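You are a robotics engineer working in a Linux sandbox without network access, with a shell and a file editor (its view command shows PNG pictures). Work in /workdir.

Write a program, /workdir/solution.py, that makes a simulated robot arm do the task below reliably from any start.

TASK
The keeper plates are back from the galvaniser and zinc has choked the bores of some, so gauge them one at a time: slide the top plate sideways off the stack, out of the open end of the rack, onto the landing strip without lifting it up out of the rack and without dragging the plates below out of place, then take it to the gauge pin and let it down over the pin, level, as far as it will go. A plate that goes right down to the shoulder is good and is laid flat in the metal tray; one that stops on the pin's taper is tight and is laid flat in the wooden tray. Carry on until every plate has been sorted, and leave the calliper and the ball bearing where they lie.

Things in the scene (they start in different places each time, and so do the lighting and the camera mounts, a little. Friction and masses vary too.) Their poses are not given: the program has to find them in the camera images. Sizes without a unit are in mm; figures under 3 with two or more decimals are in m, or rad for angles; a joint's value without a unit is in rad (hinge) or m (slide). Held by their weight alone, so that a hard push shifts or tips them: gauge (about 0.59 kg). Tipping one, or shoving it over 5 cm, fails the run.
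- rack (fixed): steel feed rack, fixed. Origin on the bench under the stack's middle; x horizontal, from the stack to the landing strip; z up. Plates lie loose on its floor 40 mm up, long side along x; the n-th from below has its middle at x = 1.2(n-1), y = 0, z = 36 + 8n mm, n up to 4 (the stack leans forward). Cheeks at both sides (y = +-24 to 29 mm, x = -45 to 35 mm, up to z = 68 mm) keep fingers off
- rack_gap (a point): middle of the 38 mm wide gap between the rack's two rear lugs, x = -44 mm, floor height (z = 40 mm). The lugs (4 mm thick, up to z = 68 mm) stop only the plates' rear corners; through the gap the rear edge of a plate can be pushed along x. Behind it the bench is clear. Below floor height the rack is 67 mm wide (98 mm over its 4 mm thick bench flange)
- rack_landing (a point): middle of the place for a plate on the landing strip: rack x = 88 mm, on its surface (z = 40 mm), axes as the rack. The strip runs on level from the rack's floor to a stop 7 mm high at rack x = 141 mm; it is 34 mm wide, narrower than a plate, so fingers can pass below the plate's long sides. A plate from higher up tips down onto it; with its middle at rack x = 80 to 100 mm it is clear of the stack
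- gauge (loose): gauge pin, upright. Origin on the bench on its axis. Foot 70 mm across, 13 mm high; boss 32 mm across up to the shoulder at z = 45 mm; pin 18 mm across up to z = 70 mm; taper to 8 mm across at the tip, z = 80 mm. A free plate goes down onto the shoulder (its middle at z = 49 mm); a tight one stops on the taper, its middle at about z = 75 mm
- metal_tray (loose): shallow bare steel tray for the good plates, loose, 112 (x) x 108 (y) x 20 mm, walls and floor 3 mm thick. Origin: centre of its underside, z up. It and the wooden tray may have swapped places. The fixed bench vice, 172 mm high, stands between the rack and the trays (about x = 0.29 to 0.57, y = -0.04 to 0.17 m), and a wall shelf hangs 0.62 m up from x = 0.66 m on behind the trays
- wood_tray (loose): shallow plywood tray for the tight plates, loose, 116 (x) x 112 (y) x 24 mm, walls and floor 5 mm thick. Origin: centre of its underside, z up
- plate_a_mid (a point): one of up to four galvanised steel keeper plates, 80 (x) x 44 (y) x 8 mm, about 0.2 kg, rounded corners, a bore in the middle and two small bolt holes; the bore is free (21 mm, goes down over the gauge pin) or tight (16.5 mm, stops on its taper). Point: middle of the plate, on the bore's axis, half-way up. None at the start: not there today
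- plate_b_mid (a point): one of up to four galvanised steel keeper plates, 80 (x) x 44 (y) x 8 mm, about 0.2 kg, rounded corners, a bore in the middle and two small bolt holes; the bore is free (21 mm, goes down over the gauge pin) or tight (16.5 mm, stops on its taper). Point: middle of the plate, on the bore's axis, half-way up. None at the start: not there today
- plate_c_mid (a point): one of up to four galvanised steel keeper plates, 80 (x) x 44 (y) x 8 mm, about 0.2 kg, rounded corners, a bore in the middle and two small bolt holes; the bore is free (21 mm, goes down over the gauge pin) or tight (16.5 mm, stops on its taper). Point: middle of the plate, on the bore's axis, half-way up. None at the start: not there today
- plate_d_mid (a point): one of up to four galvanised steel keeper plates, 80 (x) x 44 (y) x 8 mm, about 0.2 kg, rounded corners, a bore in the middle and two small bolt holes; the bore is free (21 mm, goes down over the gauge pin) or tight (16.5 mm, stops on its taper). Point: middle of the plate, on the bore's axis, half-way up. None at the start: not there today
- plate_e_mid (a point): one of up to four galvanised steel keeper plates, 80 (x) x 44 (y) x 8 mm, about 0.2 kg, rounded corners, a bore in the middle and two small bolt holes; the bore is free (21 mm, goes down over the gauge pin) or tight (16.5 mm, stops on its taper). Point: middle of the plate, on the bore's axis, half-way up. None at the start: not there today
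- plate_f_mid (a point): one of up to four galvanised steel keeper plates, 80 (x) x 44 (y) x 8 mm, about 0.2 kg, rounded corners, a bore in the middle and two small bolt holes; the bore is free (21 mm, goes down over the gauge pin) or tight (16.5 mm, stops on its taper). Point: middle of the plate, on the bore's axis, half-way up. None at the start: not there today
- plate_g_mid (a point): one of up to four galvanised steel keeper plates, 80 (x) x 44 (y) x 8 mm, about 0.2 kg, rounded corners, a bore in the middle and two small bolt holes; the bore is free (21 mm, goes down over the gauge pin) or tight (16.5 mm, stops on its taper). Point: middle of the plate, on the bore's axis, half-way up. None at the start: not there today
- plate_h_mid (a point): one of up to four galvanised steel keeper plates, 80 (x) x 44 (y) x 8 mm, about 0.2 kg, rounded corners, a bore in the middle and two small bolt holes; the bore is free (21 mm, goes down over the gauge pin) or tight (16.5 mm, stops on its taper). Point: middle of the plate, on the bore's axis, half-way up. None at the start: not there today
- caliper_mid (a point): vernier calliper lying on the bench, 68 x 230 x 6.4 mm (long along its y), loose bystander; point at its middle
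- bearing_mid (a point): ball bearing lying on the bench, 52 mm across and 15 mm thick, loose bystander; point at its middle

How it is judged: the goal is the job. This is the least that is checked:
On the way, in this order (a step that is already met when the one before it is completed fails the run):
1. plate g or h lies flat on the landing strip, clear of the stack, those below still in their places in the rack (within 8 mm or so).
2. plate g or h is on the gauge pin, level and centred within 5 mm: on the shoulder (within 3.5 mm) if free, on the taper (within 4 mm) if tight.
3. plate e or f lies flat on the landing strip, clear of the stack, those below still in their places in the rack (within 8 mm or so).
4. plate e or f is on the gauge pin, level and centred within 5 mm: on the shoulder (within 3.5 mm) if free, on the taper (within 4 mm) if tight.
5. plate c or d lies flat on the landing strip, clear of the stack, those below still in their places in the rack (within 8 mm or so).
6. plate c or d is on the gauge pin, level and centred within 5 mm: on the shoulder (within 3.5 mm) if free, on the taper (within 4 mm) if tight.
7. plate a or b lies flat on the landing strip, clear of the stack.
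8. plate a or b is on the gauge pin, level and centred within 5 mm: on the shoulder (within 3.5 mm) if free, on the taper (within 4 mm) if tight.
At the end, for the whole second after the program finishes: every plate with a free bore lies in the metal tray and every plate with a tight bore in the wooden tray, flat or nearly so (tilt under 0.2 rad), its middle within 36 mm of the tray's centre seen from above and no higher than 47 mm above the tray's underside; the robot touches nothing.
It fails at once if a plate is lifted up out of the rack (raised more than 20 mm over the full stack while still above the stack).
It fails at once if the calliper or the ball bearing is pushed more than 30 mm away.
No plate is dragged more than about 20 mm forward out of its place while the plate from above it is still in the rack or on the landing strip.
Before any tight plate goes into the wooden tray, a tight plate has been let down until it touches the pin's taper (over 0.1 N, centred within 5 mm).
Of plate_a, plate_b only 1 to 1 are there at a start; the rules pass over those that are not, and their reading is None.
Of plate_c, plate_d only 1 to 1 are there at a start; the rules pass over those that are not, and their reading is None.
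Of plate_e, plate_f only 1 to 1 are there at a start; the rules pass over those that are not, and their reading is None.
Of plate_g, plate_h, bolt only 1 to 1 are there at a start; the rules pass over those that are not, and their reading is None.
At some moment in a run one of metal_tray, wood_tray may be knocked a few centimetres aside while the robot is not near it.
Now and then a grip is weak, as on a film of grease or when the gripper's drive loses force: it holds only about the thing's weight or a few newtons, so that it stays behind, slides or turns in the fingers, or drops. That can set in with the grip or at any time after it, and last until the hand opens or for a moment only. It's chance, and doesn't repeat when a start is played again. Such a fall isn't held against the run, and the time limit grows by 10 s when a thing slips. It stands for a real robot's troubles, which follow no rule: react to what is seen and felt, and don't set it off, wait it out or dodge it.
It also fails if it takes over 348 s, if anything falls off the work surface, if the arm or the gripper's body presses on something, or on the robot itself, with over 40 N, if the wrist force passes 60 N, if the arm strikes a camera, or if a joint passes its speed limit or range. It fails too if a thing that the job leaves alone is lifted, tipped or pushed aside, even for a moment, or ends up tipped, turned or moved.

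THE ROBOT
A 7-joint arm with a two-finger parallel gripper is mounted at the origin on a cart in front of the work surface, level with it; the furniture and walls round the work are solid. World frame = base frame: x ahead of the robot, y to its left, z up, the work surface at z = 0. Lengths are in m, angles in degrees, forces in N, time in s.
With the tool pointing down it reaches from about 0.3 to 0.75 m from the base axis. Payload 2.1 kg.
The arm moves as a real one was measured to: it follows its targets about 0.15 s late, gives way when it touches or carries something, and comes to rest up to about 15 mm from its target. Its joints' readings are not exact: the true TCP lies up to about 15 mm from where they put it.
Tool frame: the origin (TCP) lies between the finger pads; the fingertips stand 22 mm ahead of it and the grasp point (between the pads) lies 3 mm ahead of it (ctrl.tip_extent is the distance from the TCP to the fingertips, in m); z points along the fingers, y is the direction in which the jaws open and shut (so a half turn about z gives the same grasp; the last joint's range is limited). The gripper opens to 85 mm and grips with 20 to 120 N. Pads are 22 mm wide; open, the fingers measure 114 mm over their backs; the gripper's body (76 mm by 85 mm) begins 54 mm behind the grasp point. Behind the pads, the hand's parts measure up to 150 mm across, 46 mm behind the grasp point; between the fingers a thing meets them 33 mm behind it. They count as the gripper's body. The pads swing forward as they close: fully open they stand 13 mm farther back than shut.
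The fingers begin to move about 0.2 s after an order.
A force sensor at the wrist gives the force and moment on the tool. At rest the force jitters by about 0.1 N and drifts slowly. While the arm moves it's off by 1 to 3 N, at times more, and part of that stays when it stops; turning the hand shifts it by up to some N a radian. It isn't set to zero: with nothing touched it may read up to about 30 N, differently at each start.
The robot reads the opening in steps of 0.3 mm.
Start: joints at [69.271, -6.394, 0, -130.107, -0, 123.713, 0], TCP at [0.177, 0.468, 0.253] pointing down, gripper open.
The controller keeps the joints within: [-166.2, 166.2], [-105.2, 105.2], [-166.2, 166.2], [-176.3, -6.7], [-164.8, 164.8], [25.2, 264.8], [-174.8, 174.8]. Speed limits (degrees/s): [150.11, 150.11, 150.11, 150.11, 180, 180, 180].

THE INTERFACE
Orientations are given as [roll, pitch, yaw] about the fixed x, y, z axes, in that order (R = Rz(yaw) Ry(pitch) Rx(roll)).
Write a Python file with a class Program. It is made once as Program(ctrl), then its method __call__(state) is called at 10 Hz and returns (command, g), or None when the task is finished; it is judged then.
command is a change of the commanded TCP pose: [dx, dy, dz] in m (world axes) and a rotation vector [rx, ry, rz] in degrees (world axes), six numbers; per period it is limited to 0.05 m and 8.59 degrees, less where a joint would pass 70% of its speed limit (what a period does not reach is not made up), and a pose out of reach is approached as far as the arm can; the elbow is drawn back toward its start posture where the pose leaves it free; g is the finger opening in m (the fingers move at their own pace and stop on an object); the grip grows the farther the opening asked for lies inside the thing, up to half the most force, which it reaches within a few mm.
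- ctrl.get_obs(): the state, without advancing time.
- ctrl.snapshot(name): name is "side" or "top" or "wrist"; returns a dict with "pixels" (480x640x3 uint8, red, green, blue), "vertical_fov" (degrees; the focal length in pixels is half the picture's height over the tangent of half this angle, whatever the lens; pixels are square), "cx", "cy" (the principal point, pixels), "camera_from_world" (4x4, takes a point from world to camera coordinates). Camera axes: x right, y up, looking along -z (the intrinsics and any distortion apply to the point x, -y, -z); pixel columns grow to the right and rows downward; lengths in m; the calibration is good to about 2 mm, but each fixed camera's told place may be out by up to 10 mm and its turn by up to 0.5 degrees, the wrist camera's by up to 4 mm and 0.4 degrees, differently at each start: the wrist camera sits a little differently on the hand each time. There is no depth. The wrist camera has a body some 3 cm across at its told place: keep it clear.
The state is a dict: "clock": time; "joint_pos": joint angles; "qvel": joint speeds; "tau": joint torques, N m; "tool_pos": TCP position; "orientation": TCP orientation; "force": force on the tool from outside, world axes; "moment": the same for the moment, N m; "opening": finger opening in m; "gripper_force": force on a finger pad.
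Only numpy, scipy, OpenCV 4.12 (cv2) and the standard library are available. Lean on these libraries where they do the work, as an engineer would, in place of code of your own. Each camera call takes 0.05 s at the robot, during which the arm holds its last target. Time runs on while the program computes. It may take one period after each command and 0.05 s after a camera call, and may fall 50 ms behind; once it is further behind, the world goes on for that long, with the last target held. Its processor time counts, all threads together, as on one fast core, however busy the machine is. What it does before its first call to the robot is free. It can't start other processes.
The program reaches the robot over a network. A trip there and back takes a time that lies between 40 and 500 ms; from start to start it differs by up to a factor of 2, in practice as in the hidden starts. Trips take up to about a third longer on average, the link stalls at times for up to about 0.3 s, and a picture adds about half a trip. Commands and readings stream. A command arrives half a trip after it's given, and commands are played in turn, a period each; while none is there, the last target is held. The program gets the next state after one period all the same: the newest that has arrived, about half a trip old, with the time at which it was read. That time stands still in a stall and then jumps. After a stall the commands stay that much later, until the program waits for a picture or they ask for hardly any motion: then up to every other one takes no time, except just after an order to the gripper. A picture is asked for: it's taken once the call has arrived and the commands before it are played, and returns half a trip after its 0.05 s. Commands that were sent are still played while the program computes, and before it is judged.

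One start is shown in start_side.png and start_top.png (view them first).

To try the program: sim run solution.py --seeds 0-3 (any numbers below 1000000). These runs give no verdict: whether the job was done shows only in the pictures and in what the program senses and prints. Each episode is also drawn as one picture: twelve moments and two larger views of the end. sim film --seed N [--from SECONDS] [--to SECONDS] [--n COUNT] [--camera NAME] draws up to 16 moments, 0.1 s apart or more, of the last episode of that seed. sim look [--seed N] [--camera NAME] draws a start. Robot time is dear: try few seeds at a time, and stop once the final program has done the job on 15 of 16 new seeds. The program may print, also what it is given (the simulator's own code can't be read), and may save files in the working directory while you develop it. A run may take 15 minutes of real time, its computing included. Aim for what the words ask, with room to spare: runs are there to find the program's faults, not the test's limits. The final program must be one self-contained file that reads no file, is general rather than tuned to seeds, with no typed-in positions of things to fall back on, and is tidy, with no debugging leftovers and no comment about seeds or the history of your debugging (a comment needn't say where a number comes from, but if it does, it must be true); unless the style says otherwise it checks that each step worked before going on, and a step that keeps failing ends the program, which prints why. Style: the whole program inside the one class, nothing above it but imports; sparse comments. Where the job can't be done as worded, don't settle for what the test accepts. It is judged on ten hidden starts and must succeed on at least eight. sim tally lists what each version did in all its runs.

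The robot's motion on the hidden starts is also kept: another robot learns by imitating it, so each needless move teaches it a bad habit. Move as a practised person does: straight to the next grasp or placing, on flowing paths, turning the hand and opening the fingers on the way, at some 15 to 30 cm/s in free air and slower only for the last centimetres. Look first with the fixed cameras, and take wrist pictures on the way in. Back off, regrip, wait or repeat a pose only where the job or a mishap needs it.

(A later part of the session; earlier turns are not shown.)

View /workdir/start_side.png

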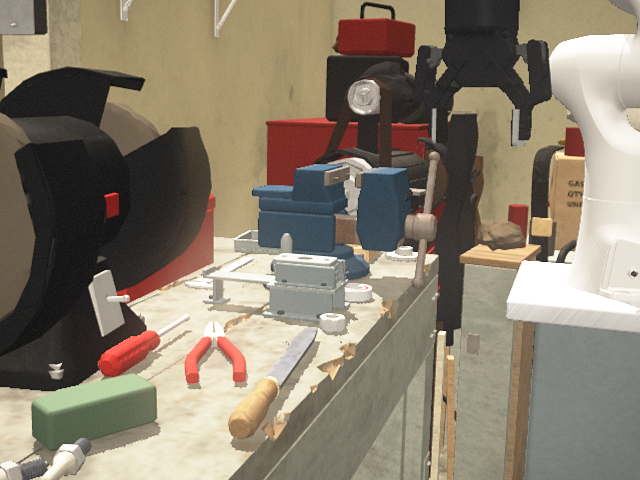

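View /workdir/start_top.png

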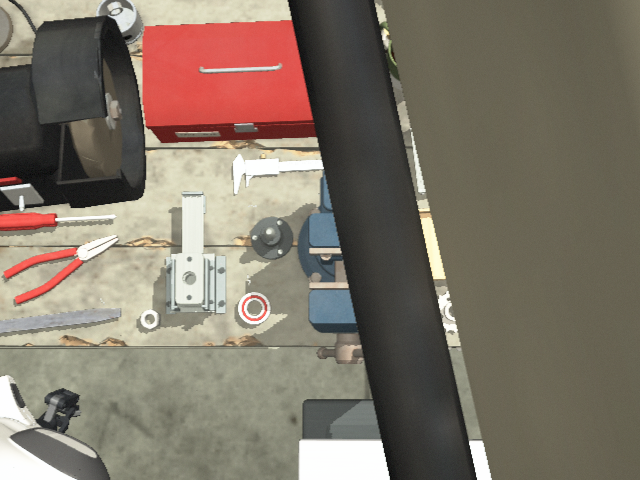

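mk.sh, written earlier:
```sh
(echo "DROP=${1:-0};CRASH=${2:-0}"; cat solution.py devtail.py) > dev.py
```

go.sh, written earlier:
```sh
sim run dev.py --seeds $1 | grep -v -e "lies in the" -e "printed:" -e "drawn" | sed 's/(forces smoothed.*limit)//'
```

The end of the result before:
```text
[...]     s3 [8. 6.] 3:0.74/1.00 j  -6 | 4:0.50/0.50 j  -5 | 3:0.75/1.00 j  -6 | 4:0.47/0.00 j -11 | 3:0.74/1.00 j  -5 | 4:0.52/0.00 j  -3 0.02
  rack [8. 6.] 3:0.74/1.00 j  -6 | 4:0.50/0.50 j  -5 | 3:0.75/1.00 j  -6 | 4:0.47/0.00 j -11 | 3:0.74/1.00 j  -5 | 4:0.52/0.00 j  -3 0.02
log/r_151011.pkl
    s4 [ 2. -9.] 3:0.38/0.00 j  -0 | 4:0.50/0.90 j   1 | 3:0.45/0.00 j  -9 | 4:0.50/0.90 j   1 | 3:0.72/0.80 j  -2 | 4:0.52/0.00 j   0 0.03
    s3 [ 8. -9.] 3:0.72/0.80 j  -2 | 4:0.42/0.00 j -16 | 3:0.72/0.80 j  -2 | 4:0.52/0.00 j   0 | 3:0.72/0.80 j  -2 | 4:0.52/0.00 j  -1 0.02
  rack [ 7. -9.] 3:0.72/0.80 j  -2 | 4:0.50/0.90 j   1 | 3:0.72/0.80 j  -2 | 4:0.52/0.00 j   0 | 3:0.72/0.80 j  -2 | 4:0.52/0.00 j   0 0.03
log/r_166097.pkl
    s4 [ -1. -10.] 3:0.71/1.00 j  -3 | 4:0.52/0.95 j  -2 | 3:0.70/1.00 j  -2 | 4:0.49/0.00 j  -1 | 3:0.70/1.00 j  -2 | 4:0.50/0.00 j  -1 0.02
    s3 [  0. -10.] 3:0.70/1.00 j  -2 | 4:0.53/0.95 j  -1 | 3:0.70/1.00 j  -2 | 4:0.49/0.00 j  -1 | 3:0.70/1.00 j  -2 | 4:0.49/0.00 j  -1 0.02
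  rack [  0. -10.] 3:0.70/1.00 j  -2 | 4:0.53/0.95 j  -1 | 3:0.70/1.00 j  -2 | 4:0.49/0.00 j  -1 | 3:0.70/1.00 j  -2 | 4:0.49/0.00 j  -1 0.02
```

```bash
cd /workdir && cat > /tmp/e.py <<'EOF'
from ed import *
rep("""            self.calib[13:] = self.search(view, outline, rack, .03, np.radians([-3, 0, 3]), .001)[[0, 1, 5]]
            fits = {count: self.fit_rack(view, self.stack_outline(count), (8, 5, 3, 2)) for count in (3, 4)}
""","""            fits = {count: self.fit_rack(view, self.stack_outline(count), rack) for count in (3, 4)}
""")
rep("if fit.hits.mean() > .5 and self.holes_seen(fit).min() > .45:\n                break\n        else:\n            raise RuntimeError(\"the rack","if fit.hits.mean() > .6 and self.holes_seen(fit).min() > .45:\n                break\n        else:\n            raise RuntimeError(\"the rack")
rep("""    def fit_rack(self, view, outline, reaches):
        return self.fit(view, outline, lambda c: self.camera_from_world(view, c) @ self.matrix(self.rack(c)),
                        self.calib, self.calib_info, reaches)
""","""    def fit_rack(self, view, outline, around):
        \"\"\"Fit rack and calibration together, from several starts as the stack's parallel edges look alike.\"\"\"
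        guess = self.search(view, outline, around, .03, np.radians([-3, 0, 3]), .001)
        fits = [self.fit(view, outline, lambda c: self.camera_from_world(view, c) @ self.matrix(self.rack(c)),
                         np.r_[self.calib[:13], self.beside(guess, shift)[[0, 1, 5]]], self.calib_info, (8, 5, 3, 2))
                for shift in (0, -.004, .004)]
        return max(fits, key=lambda fit: fit.hits.sum())
""")
rep("""    VICE_Y, OVER_VICE = (-.04, .17), .218
""","""    VICE_Y, OVER_VICE = (-.04, .17), .218
    # Plates are best laid between these y: well in from the bench's edge, and with the hand clear of the vice.
    LANE = (-.125, -.072)
""")
rep("""            spot = np.r_[tray[0], min(tray[1], self.VICE_Y[0] - .032), self.TRAYS[kind][3] / 1e3 - .004]
""","""            spot = np.r_[tray[:2], self.TRAYS[kind][3] / 1e3 - .004]
""")
rep("""            spot = known[top][:3]
""","""            spot = known[top][:3].copy()
        spot[1] += np.clip(np.clip(spot[1], *self.LANE) - spot[1], -.01, .01)
""")
rep("""        yield from self.move(*self.route(self.beside(self.planned(), z=.12)))

""","""        yield from self.move(*self.route(self.beside(self.planned(), z=.12)))
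        if self.find_tray(self.look("wrist"), self.verdict, self.trays[self.verdict], .02) is None:
            raise RuntimeError(f"the {self.verdict} tray is no longer where the last plate was laid")

""")
save()
EOF
PYTHONPATH=. python3 /tmp/e.py; sh mk.sh; sh go.sh 111,113; python3 ends.py 148655 117005
```

View /workdir/m.png

```text
seed 111: ran (58.58 s, 1.77 s of it while the program computed)
  peaks : {'wrist_N': 13.5, 'joint_speed': 0.46}
      3.1 key 148655 n 3 [ 3.1 -3.3 10.6 -5.7] [181, 181, 182, 115, 119, 130] [] gauge [517.7 195.6]
     20.2 push y 0.1..0.9 z -5.0..-4.6 land [84.5 -1.2] top dx 0.9 |T 48.9 (-1.1 1.1) 5N h[48, 70] dh[0.1 0.2] spot[ 0.1 10. ] |T 8.5 (1.0 -0.9) 6N h[67, 72] metal
     37.3 push y 0.4..1.1 z -4.5..-4.3 land [84.  -2.3] top dx 0.6 |T 74.0 (-1.8 1.2) 6N h[52, 70] dh[1.  0.2] spot[0. 0.] |T 9.5 (1.5 -1.2) 7N h[69, 76] wood
     55.2 push y 0.2..1.1 z -4.5..-4.2 land [91.4 -2.3] |T 49.7 (-1.0 0.5) 5N h[91, 69] dh[ 0.4 -1.5] spot[-0.5 10. ] |T 14.8 (1.3 -0.8) 4N h[65, 15] metal
seed 113: ran (65.59 s, 1.73 s of it while the program computed)
  peaks : {'wrist_N': 13.71, 'joint_speed': 0.44}
      3.0 key 117005 n 3 [ 3.5 -2.8 27.7  2. ] [198, 198, 198, 142, 106, 145] ['metal', 'wood'] gauge [487.  221.1]
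    Trying again: the hand ran into something
     14.5 push y -0.0..1.3 z -5.0..-4.5 land [84.2 -2.1] top dx 0.5 |T 79.0 (-0.6 0.2) 12N h[58, 72] dh[ 0.2 -3.3]
     20.9 found [467.1 320.2  44.5   0.    0.  179.6]
     28.6   recover pic 5 |T 45.6 (1.2 0.4) 6N h[70] dh[ 0.1 -0.4] spot[0. 0.] |T 10.7 (0.9 -0.7) 6N h[75, 68] wood
     45.7 push y 0.3..1.4 z -4.5..-4.3 land [82.4 -2.6] top dx -0.3 |T 48.3 (0.3 -0.1) 3N h[74, 68] dh[1.  0.9] spot[0. 0.] |T 8.4 (2.2 -1.1) 8N h[75, 76] metal
     62.5 push y -0.2..1.1 z -4.8..-4.3 land [93.2 -3.3] |T 74.2 (-0.8 0.5) 6N h[93, 69] dh[0.2 0.7] spot[1.2 0. ] |T 19.0 (1.2 -0.7) 4N h[68, 50] wood
2 run
```

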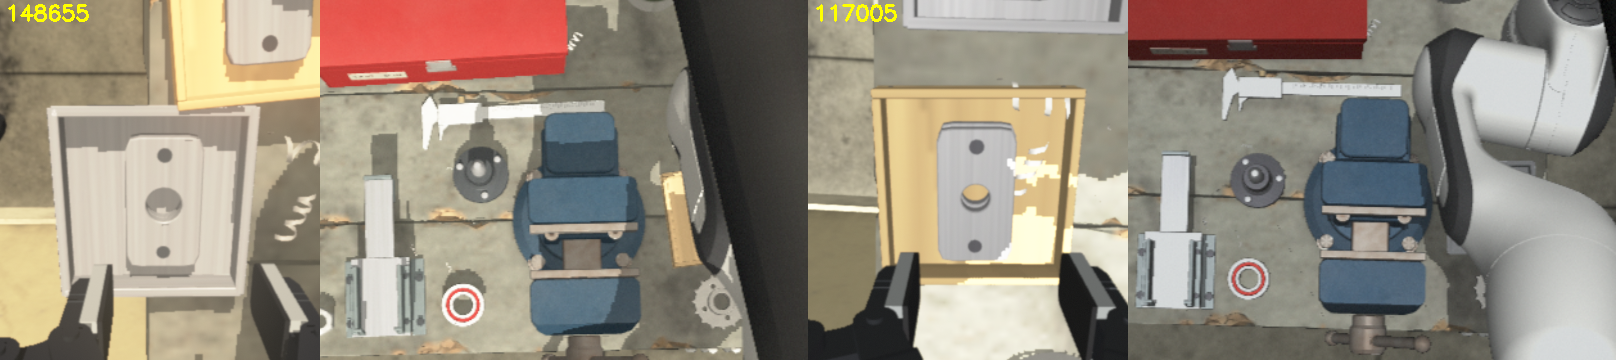

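```bash
cd /workdir && python3 - <<'EOF'
import pickle,numpy as np
np.set_printoptions(precision=1,suppress=True,linewidth=200)
L,P=pickle.load(open('log/r_117005.pkl','rb'))
print([(round(p['st']['clock'],1),np.array(p['st']['force'])) for p in P[:6]])
for st,g,m,o,*_ in L:
    if 8.5<st['clock']<15.2: print('%.1f'%st['clock'],g[:3]*1e3,m[:3]*1e3,np.array(st['force']),round(st['opening']*1e3,1),round(st['gripper_force']))
EOF
```

```text
[(0.1, array([-2.7,  0.8, -2.3])), (1.0, array([-2.9,  0.8, -2.3])), (3.0, array([-2.7,  0.5, -2.2])), (7.2, array([-2.1, -0.2, -2.5])), (11.9, array([-6.2, -3. , 10.3])), (20.9, array([-2.3,  0.1, -1.5]))]
8.5 [455.4 317.2  59.9] [456.2 317.2  59.8] [-2.6  0.3 -2.1] 62.0 0
8.6 [455.4 317.2  59.9] [456.1 317.3  59.8] [-2.6  0.1 -2.1] 53.9 0
8.7 [455.5 317.2  60. ] [456.7 317.9  60.6] [-2.5  0.  -2.3] 42.0 61
8.8 [455.9 317.2  60.8] [456.8 318.   60.1] [-2.6  0.1 -2.4] 42.0 62
8.9 [457.2 317.2  63.4] [456.8 318.1  60.2] [-2.5 -0.1 -1.1] 42.0 62
9.0 [458.8 317.2  70.2] [456.9 318.2  60.3] [-2.6  0.1 -3.9] 42.0 61
9.1 [460.  317.1  82.7] [457.  318.5  60.4] [-2.5  0.2 -4.4] 42.0 61
9.2 [460.8 315.7  97.6] [457.6 318.9  61. ] [-2.5 -0.  -4.6] 42.0 61
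9.3 [462.1 311.1 108.9] [458.6 318.8  63.2] [-3.   0.5 -4.9] 42.0 61
9.4 [464.3 303.1 113.9] [460.4 318.7  69. ] [-2.6  0.5 -5. ] 42.0 61
9.5 [467.1 293.  115.1] [461.7 318.4  77.5] [-2.7  0.6 -5.2] 42.0 61
9.6 [470.  282.5 115.6] [462.1 317.3  92.4] [-1.5  1.8 -4.7] 42.0 61
9.7 [472.9 272.  116.1] [462.9 313.  107.2] [-1.7  0.7 -3.3] 42.0 61
9.8 [475.8 261.5 116.5] [465.1 303.  115.3] [-3.6  0.5 -3.5] 42.0 61
9.9 [478.7 251.  117. ] [467.9 290.5 117.8] [-2.   0.8 -4. ] 42.0 61
10.0 [481.5 240.5 117.5] [470.2 279.8 117.4] [-2.4  0.5 -4.4] 42.0 61
10.1 [484.3 230.4 117.7] [473.5 270.2 116.5] [-2.9  0.2 -4.7] 42.0 61
10.2 [486.5 222.6 116.8] [476.7 259.7 115.9] [-3.  -0.2 -3.7] 42.0 61
10.3 [487.6 218.3 114. ] [479.8 249.5 116.2] [-3.3  0.6 -3.7] 42.0 61
10.4 [488.  217.1 109.7] [482.8 238.8 117. ] [-3.1 -0.2 -3.5] 43.4 19
10.5 [488. 217. 105.] [485.3 229.  117.6] [-2.6  0.5 -3.5] 41.0 61
10.6 [488.  217.  100.6] [487. 222. 117.] [-1.8 -0.3 -4.6] 41.0 61
10.7 [488.  217.   97.1] [487.5 217.5 114.9] [-2.7 -0.7 -3.6] 41.0 61
10.8 [488.  217.   94.1] [487.3 216.4 111.4] [-3.5 -0.6 -4.3] 41.0 61
10.9 [488.  217.   91.6] [487.4 216.5 106.5] [-3.5 -0.3 -4.6] 41.0 61
11.0 [488.  217.   89.1] [487.6 216.4 101.2] [-3.3  0.3 -4.5] 41.0 61
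11.1 [488.  217.   86.8] [487.6 216.9  97.3] [-4.2  0.6 -3.7] 41.0 61
11.2 [488.  217.   85.1] [487.5 217.2  95.9] [-5.2 -0.4  2.9] 41.0 62
11.3 [488.  217.   84.3] [487.5 217.2  95.8] [-5.6 -1.1  4.4] 41.0 62
11.4 [488.  217.   84.1] [487.5 217.2  95.8] [-5.6 -1.9  5.7] 41.0 62
11.5 [488. 217.  84.] [487.5 217.2  95.6] [-6.  -2.   7.7] 41.0 63
11.6 [488.  217.   84.3] [487.4 217.2  95.5] [-6.2 -2.6  9.1] 41.0 63
12.0 [488.  217.   86.1] [487.4 217.3  95.5] [-6.4 -2.7 10.6] 41.0 63
12.1 [488.  217.   91.1] [487.4 217.3  95.5] [-6.2 -2.9 10.7] 41.0 63
12.2 [488.  217.  100.5] [487.4 217.3  95.5] [-6.3 -2.9 10.3] 41.0 63
12.3 [488.  217.  115.2] [487.4 217.3  95.6] [-4.9 -2.   5.3] 41.0 62
12.4 [488.  217.  135.2] [487.4 217.3  95.8] [-4.2 -1.7  1.3] 41.0 62
12.5 [488.  217.  159.1] [487.4 217.4  96.7] [-3.3 -1.2 -3.9] 41.0 61
12.6 [488.4 216.2 183.2] [487.5 217.8 100.6] [-2.9 -0.5 -5.7] 41.0 61
12.7 [490.6 211.2 202.7] [488.3 218.6 112.1] [-2.1 -0.7 -5.2] 41.0 61
12.8 [496.3 198.7 214. ] [489.2 219.2 132.3] [-2.8  0.8 -4.6] 41.0 61
12.9 [505.1 179.3 217.6] [489.1 218.8 158. ] [-4.3 -0.8 -4.3] 41.0 61
13.0 [515.3 156.8 218. ] [488.8 216.  184.2] [-3.5  1.2 -4.3] 41.0 61
13.1 [525.6 134.1 218. ] [490.2 208.1 205.4] [-3.6  1.2 -3.6] 41.0 61
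13.2 [535.9 111.3 218. ] [495.2 193.7 217.9] [-3.5  0.6 -2.6] 41.0 61
13.3 [546.2  88.5 218. ] [504.1 173.4 221.9] [-3.6  1.  -3.9] 41.0 61
13.4 [556.5  65.8 218. ] [513.3 152.5 221.4] [-2.7  1.2 -2.7] 41.0 61
13.5 [566.8  43.  218. ] [524.9 128.7 219.3] [-1.5 -1.1 -3.4] 41.0 61
13.6 [577.2  20.2 218. ] [535.2 108.5 218. ] [-3.2  0.2 -4. ] 41.0 61
13.7 [587.4  -2.5 217.7] [547.   84.3 217.5] [-2.3 -0.2 -4.5] 41.0 61
13.8 [597.3 -24.2 215.1] [557.4  61.6 217.8] [-2.8  1.1 -5.3] 41.0 61
13.9 [606.2 -44.  207.1] [567.5  38.8 218.2] [-2.7  0.3 -3.9] 41.0 61
14.0 [614.1 -61.2 193.5] [576.8  18.1 218.3] [-1.6  0.8 -4.5] 41.0 61
14.1 [620.3 -75.  179.1] [587.6  -6.  217.6] [-2.8  1.8 -4.6] 41.0 61
14.2 [624.2 -83.7 169.4] [597.3 -26.8 214.5] [-2.8 -1.3 -2.9] 41.0 61
14.3 [625.8 -87.1 165.6] [605.4 -45.1 206.9] [-1.8  0.2 -1.6] 41.0 61
14.4 [626.  -87.6 165. ] [612.8 -61.3 195. ] [-2.3  0.4 -2.8] 41.0 61
14.5 [626.  -87.6 165.2] [620.  -74.6 180.5] [-1.9  0.  -4. ] 41.0 61
14.6 [626.  -87.6 167. ] [624.4 -83.4 168.2] [-2.8 -0.  -4.6] 41.0 61
14.7 [626.  -87.6 172.1] [626.6 -87.6 161.9] [-2.1 -0.2 -5.5] 41.0 61
14.8 [626.  -87.6 181.4] [627.4 -88.2 161.3] [-3.3 -0.1 -4.6] 41.0 61
14.9 [625.5 -86.2 194.5] [629.1 -87.8 163.2] [-2.2  0.5 -4.2] 41.0 61
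15.0 [622.8 -79.4 207.4] [629.6 -87.2 165.6] [-2.4  0.2 -4.6] 41.0 61
15.1 [617.1 -64.7 215.4] [628.2 -86.7 171.5] [-2.   0.4 -5.2] 41.0 61
15.2 [608.8 -43.7 217.9] [627.3 -86.  181.1] [-2.3 -0.8 -4.9] 41.0 61
```

```bash
cd /workdir && cat > /tmp/e.py <<'EOF'
from ed import *
rep("""        self.idle_force = np.array(self.state["force"])
""","""        if self.held is None:
            self.idle_force = np.array(self.state["force"])
""")
save()
EOF
PYTHONPATH=. python3 /tmp/e.py; md5sum solution.py; sim run solution.py --seeds 200-203 | grep -v -e printed -e drawn | sed 's/(forces smoothed.*limit)//'; python3 tail.py 200 201 202 203
```

View /workdir/m.png

```text
81b4ff869bcb4436dad883bce6c537cd  solution.py
seed 200: ran (54.03 s, 1.8 s of it while the program computed)
  peaks : {'wrist_N': 12.27, 'joint_speed': 0.47}
    Plate 3 lies in the wood tray
    Plate 2 lies in the wood tray
    Plate 1 lies in the wood tray
seed 201: ran (55.78 s, 1.48 s of it while the program computed)
  peaks : {'wrist_N': 11.05, 'joint_speed': 0.45}
    Plate 3 lies in the metal tray
    Plate 2 lies in the wood tray
    Plate 1 lies in the metal tray
seed 202: ran (54.13 s, 1.54 s of it while the program computed)
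  peaks : {'wrist_N': 13.07, 'joint_speed': 0.45}
    Plate 3 lies in the metal tray
    Plate 2 lies in the wood tray
    Plate 1 lies in the wood tray
seed 203: ran (83.66 s, 2.2 s of it while the program computed)
  peaks : {'wrist_N': 12.8, 'joint_speed': 0.43}
    Trying again: the plate slipped out of the fingers
    Trying again: the plate has shifted in the fingers
    Plate 4 lies in the metal tray
    Plate 3 lies in the metal tray
    Plate 2 lies in the wood tray
    Plate 1 lies in the wood tray
4 run
```

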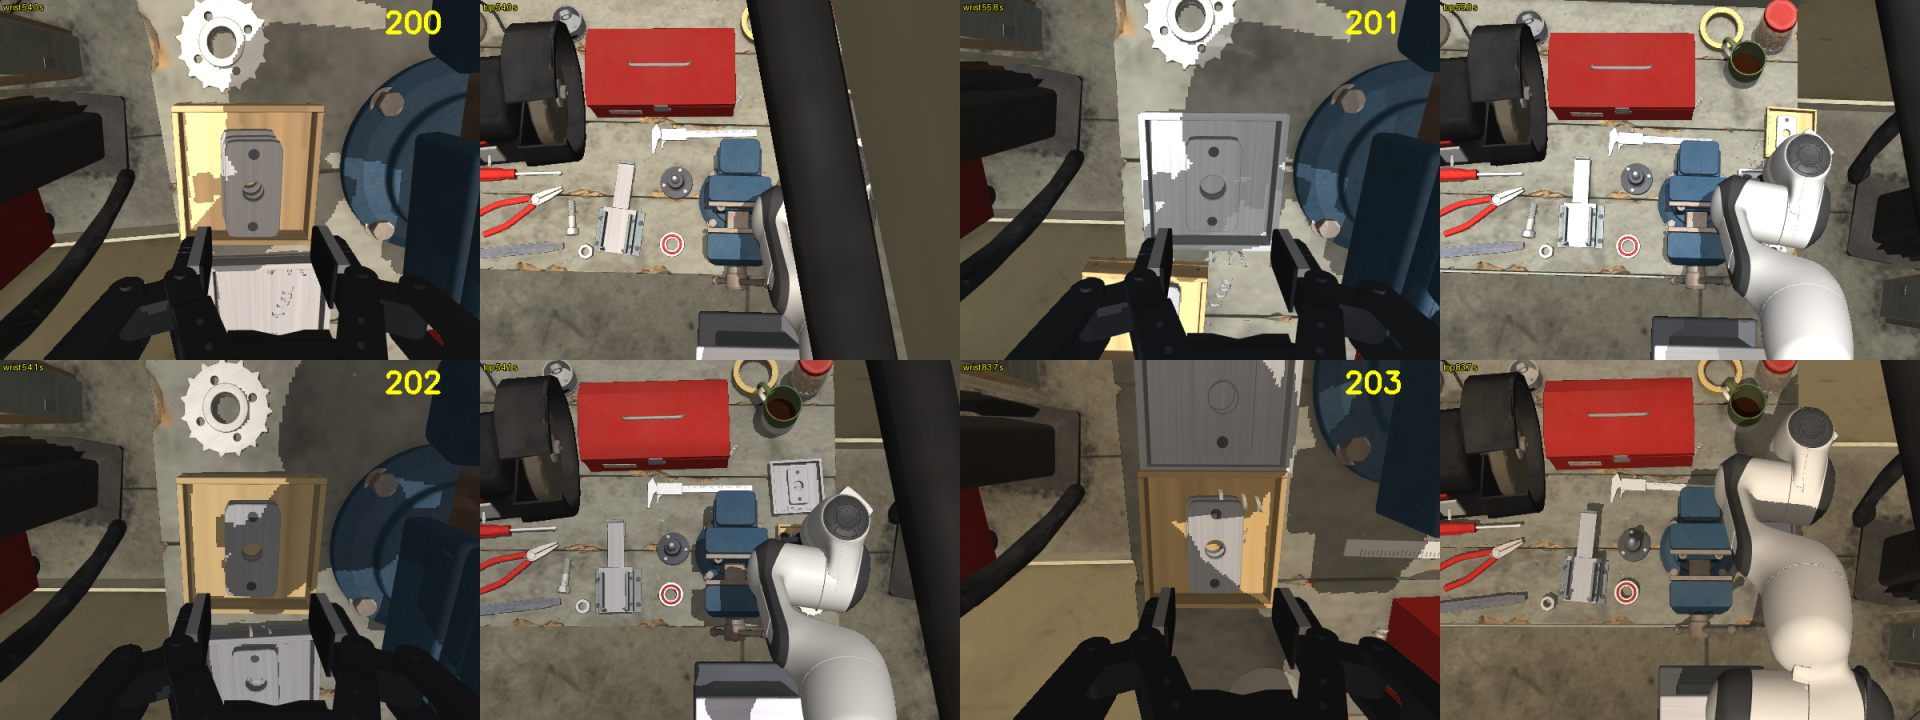

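```bash
cd /workdir && sim film --seed 203 --from 7 --to 28 --n 16 --camera wrist; sim run solution.py --seeds 204-207 | grep -v -e printed -e drawn | sed 's/(forces smoothed.*limit)//'; python3 tail.py 204 205 206 207; cp $(ls -t pics/part_*_203.png | head -1) m2.png
```

View /workdir/m2.png

View /workdir/m.png

```text
picture: /workdir/pics/part_6_203.png
seed 204: ran (75.48 s, 2.09 s of it while the program computed)
  peaks : {'wrist_N': 12.11, 'joint_speed': 0.49}
    Plate 4 lies in the wood tray
    Plate 3 lies in the metal tray
    Plate 2 lies in the wood tray
    Plate 1 lies in the metal tray
seed 205: ran (61.21 s, 2.08 s of it while the program computed)
  peaks : {'wrist_N': 7.0, 'joint_speed': 0.47}
    Plate 3 lies in the metal tray
    Plate 2 lies in the metal tray
    Plate 1 lies in the metal tray
seed 206: ran (70.62 s, 1.72 s of it while the program computed)
  peaks : {'wrist_N': 8.26, 'joint_speed': 0.43}
    Plate 4 lies in the wood tray
    Plate 3 lies in the wood tray
    Plate 2 lies in the wood tray
    Plate 1 lies in the wood tray
seed 207: ran (73.33 s, 2.0 s of it while the program computed)
  peaks : {'wrist_N': 10.48, 'joint_speed': 0.46}
    Plate 4 lies in the metal tray
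    Plate 3 lies in the wood tray
    Plate 2 lies in the metal tray
    Plate 1 lies in the metal tray
4 run
```

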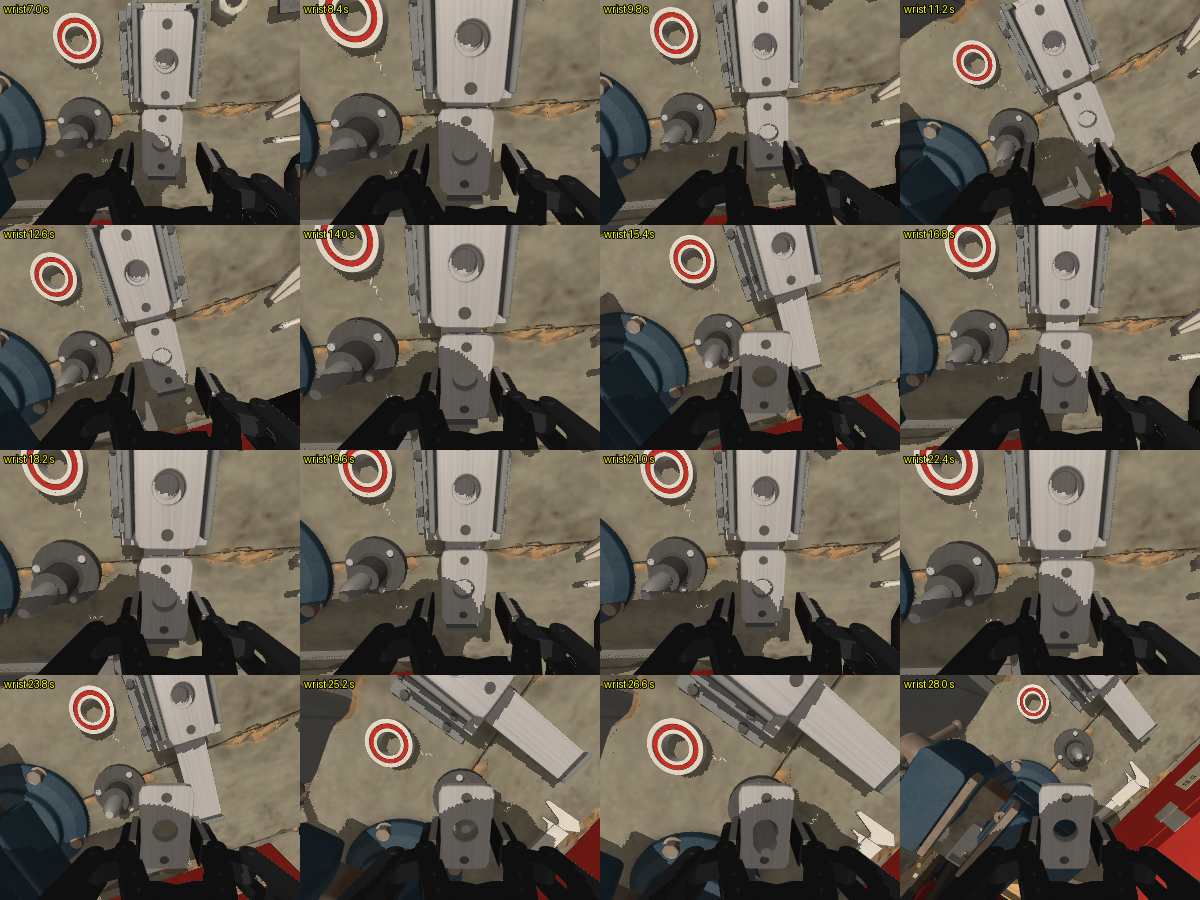

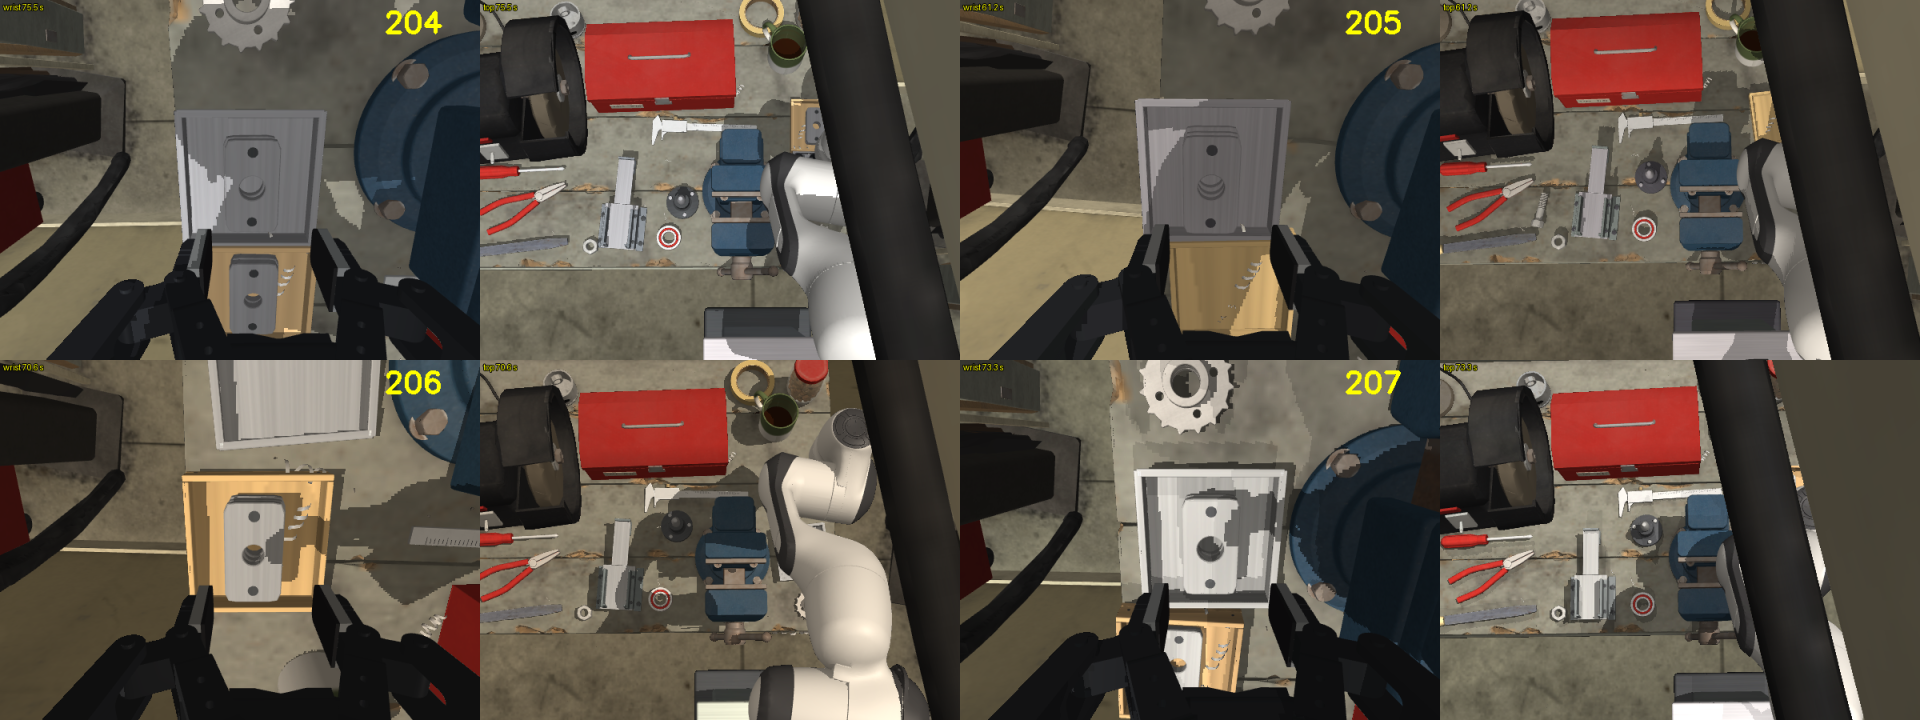

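```bash
cd /workdir && sim run solution.py --seeds 208-211 | grep -v -e printed -e drawn | sed 's/(forces smoothed.*limit)//'; python3 tail.py 208 209 210 211
```

View /workdir/m.png

```text
seed 208: ran (55.48 s, 1.97 s of it while the program computed)
  peaks : {'wrist_N': 12.11, 'joint_speed': 0.46}
    Plate 3 lies in the wood tray
    Plate 2 lies in the wood tray
    Plate 1 lies in the metal tray
seed 209: ran (72.25 s, 1.7 s of it while the program computed)
  peaks : {'wrist_N': 13.23, 'joint_speed': 0.43}
    Plate 4 lies in the wood tray
    Plate 3 lies in the metal tray
    Plate 2 lies in the metal tray
    Plate 1 lies in the metal tray
seed 210: ran (72.46 s, 1.72 s of it while the program computed)
  peaks : {'wrist_N': 13.43, 'joint_speed': 0.42}
    Plate 4 lies in the wood tray
    Plate 3 lies in the wood tray
    Plate 2 lies in the wood tray
    Plate 1 lies in the metal tray
seed 211: ran (71.7 s, 1.67 s of it while the program computed)
  peaks : {'wrist_N': 11.8, 'joint_speed': 0.41}
    Plate 4 lies in the wood tray
    Plate 3 lies in the metal tray
    Plate 2 lies in the wood tray
    Plate 1 lies in the metal tray
4 run
```

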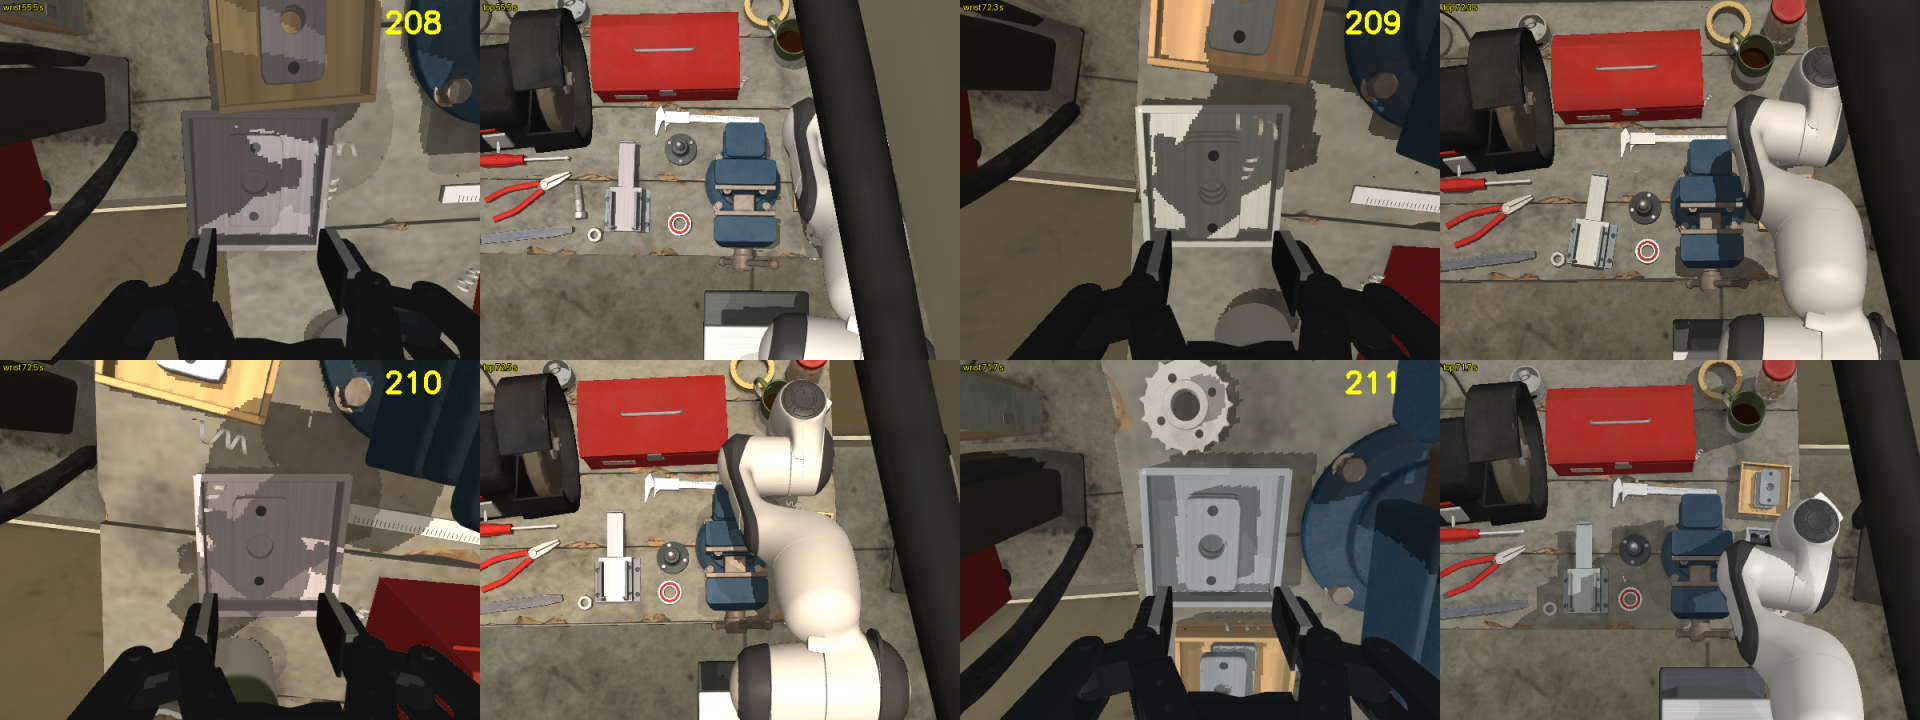

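```bash
cd /workdir && sim run solution.py --seeds 212-215 | grep -v -e printed -e drawn | sed 's/(forces smoothed.*limit)//'; python3 tail.py 212 213 214 215; sim film --seed 210 --from 0 --to 72.4 --n 4 --camera top
```

View /workdir/m.png

```text
seed 212: ran (70.46 s, 1.86 s of it while the program computed)
  peaks : {'wrist_N': 13.15, 'joint_speed': 0.48}
    Plate 4 lies in the wood tray
    Plate 3 lies in the wood tray
    Plate 2 lies in the metal tray
    Plate 1 lies in the wood tray
seed 213: ran (72.63 s, 1.72 s of it while the program computed)
  peaks : {'wrist_N': 11.83, 'joint_speed': 0.46}
    Plate 4 lies in the metal tray
    Plate 3 lies in the metal tray
    Plate 2 lies in the metal tray
    Plate 1 lies in the wood tray
seed 214: ran (53.97 s, 1.53 s of it while the program computed)
  peaks : {'wrist_N': 10.17, 'joint_speed': 0.42}
    Plate 3 lies in the metal tray
    Plate 2 lies in the metal tray
    Plate 1 lies in the metal tray
seed 215: ran (78.0 s, 2.36 s of it while the program computed)
  peaks : {'wrist_N': 12.85, 'joint_speed': 0.47}
    Trying again: the plate slipped out of the fingers
    Plate 4 lies in the metal tray
    Plate 3 lies in the wood tray
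    Plate 2 lies in the wood tray
    Plate 1 lies in the metal tray
4 run
picture: /workdir/pics/part_7_210.png
```

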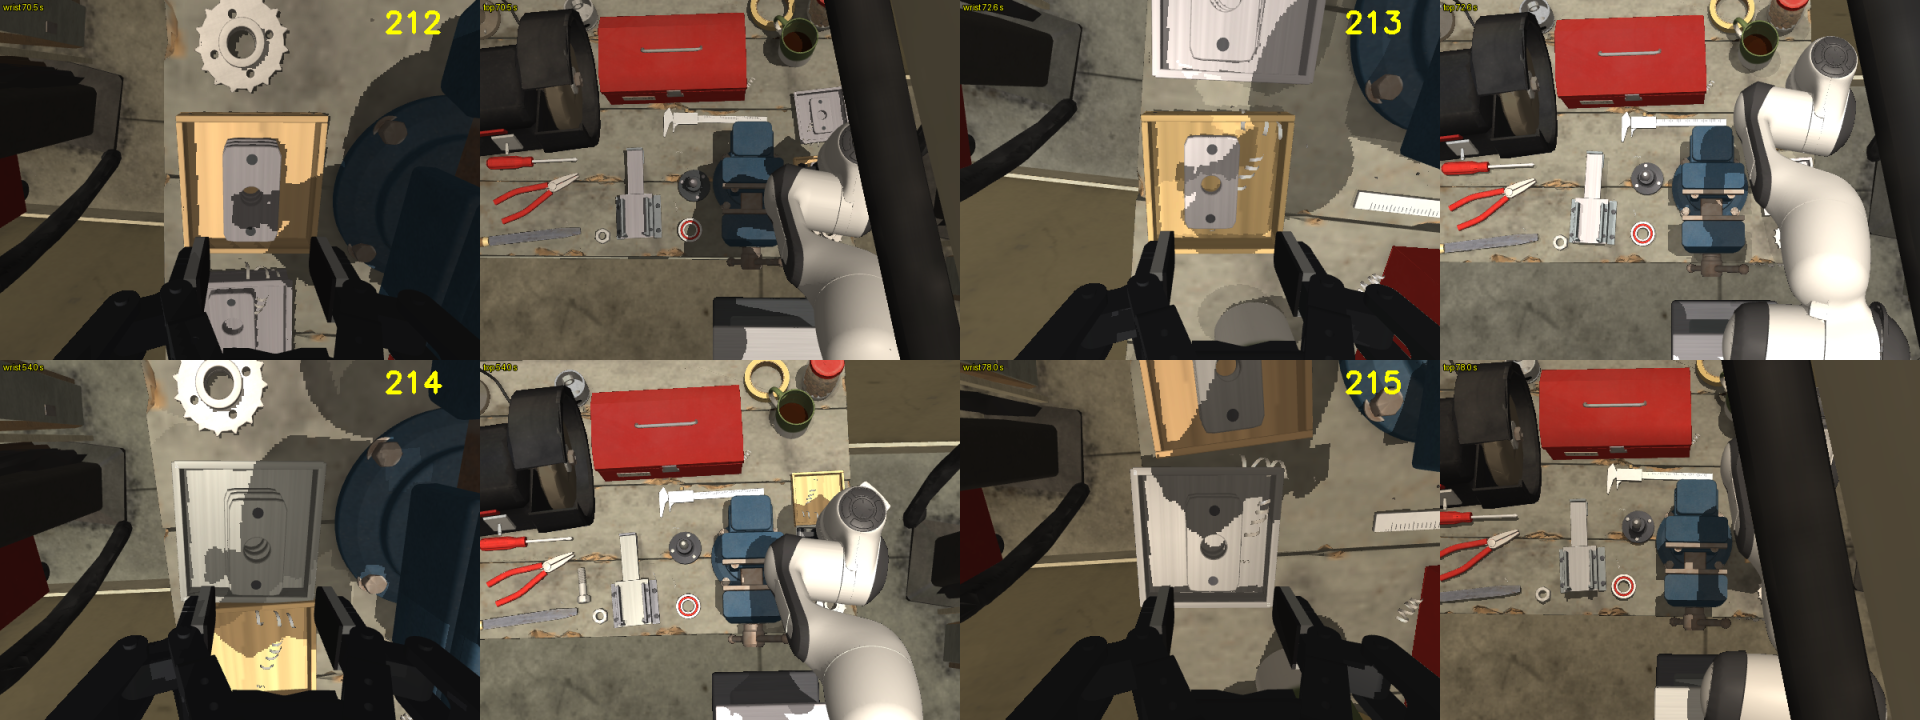

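View /workdir/pics/part_7_210.png

```bash
cd /workdir && md5sum solution.py; sim tally | tail -25; grep -n -i -e seed -e debug -e "open(" solution.py; head -9 solution.py; wc -l solution.py
```

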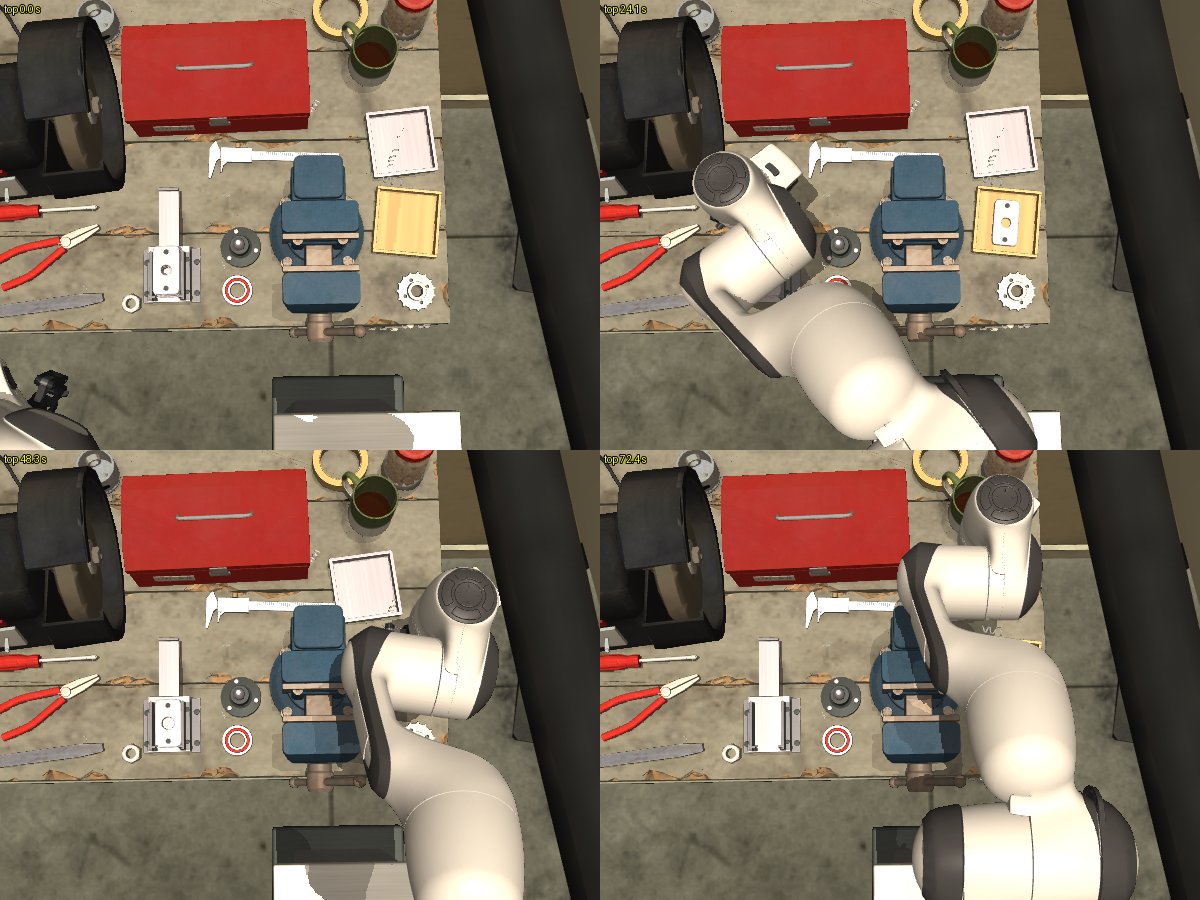

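```text
81b4ff869bcb4436dad883bce6c537cd  solution.py
versions 1-9: 22 runs
version 10, dev.py: 1 runs, on seeds 16; peak wrist force 6 N, highest fall 64 mm, largest shift of a thing to be left alone 0 mm
version 11, dev.py: 1 runs, on seeds 17; peak wrist force 12 N, highest fall 3 mm, largest shift of a thing to be left alone 0 mm
version 12, dev.py: 1 runs, on seeds 16; peak wrist force 16 N, highest fall 64 mm, largest shift of a thing to be left alone 0 mm
version 13, dev.py: 1 runs, on seeds 18; peak wrist force 6 N, highest fall 15 mm, largest shift of a thing to be left alone 0 mm
version 14, dev.py: 5 runs, on seeds 18-22; peak wrist force 14 N, highest fall 4 mm, largest shift of a thing to be left alone 0 mm
version 15, solution.py: 4 runs, on seeds 100-103; peak wrist force 14 N, highest fall 3 mm, largest shift of a thing to be left alone 0 mm
version 16, dev.py: 1 runs, on seeds 102; peak wrist force 8 N, highest fall 3 mm, largest shift of a thing to be left alone 0 mm
version 17, dev.py: 1 runs, on seeds 102; peak wrist force 8 N, highest fall 3 mm, largest shift of a thing to be left alone 0 mm
version 18, solution.py: 12 runs, on seeds 104-115; peak wrist force 14 N, highest fall 752 mm, largest shift of a thing to be left alone 0 mm
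version 19, dev.py: 3 runs, on seeds 111,113-114; peak wrist force 14 N, highest fall 803 mm, largest shift of a thing to be left alone 0 mm
version 20, dev.py: 2 runs, on seeds 111,113; peak wrist force 14 N, highest fall 3 mm, largest shift of a thing to be left alone 0 mm
version 21, solution.py as it stands: 16 runs, on seeds 200-215; peak wrist force 13 N, highest fall 5 mm, largest shift of a thing to be left alone 5 mm
from itertools import combinations
from types import SimpleNamespace

import cv2
import numpy as np
from scipy.optimize import brentq
from scipy.spatial.transform import Rotation


864 solution.py
```

```bash
cd /workdir && sim film --seed 210 --from 24 --to 48 --n 16 --camera top | sed 's/picture: //' | xargs -I{} cp {} m.png
```

View /workdir/m.png

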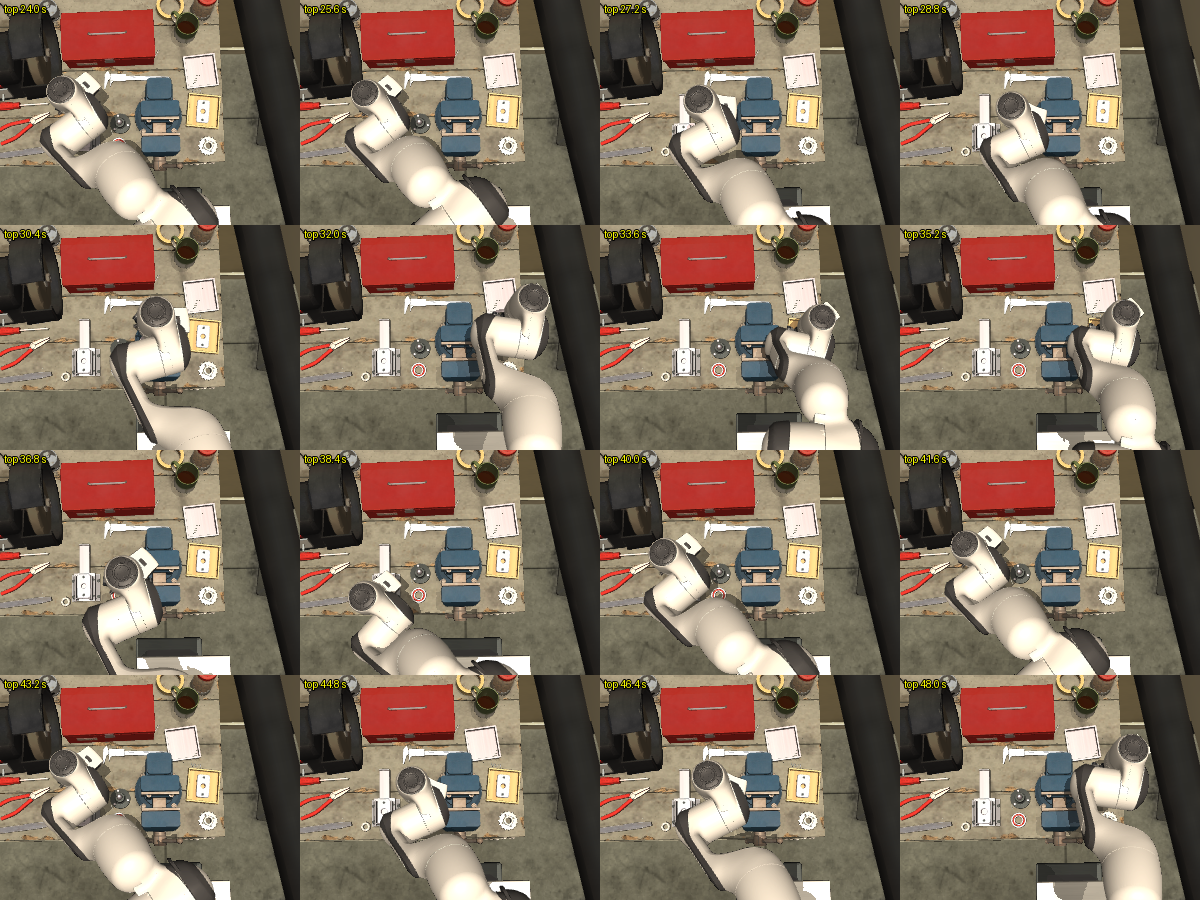

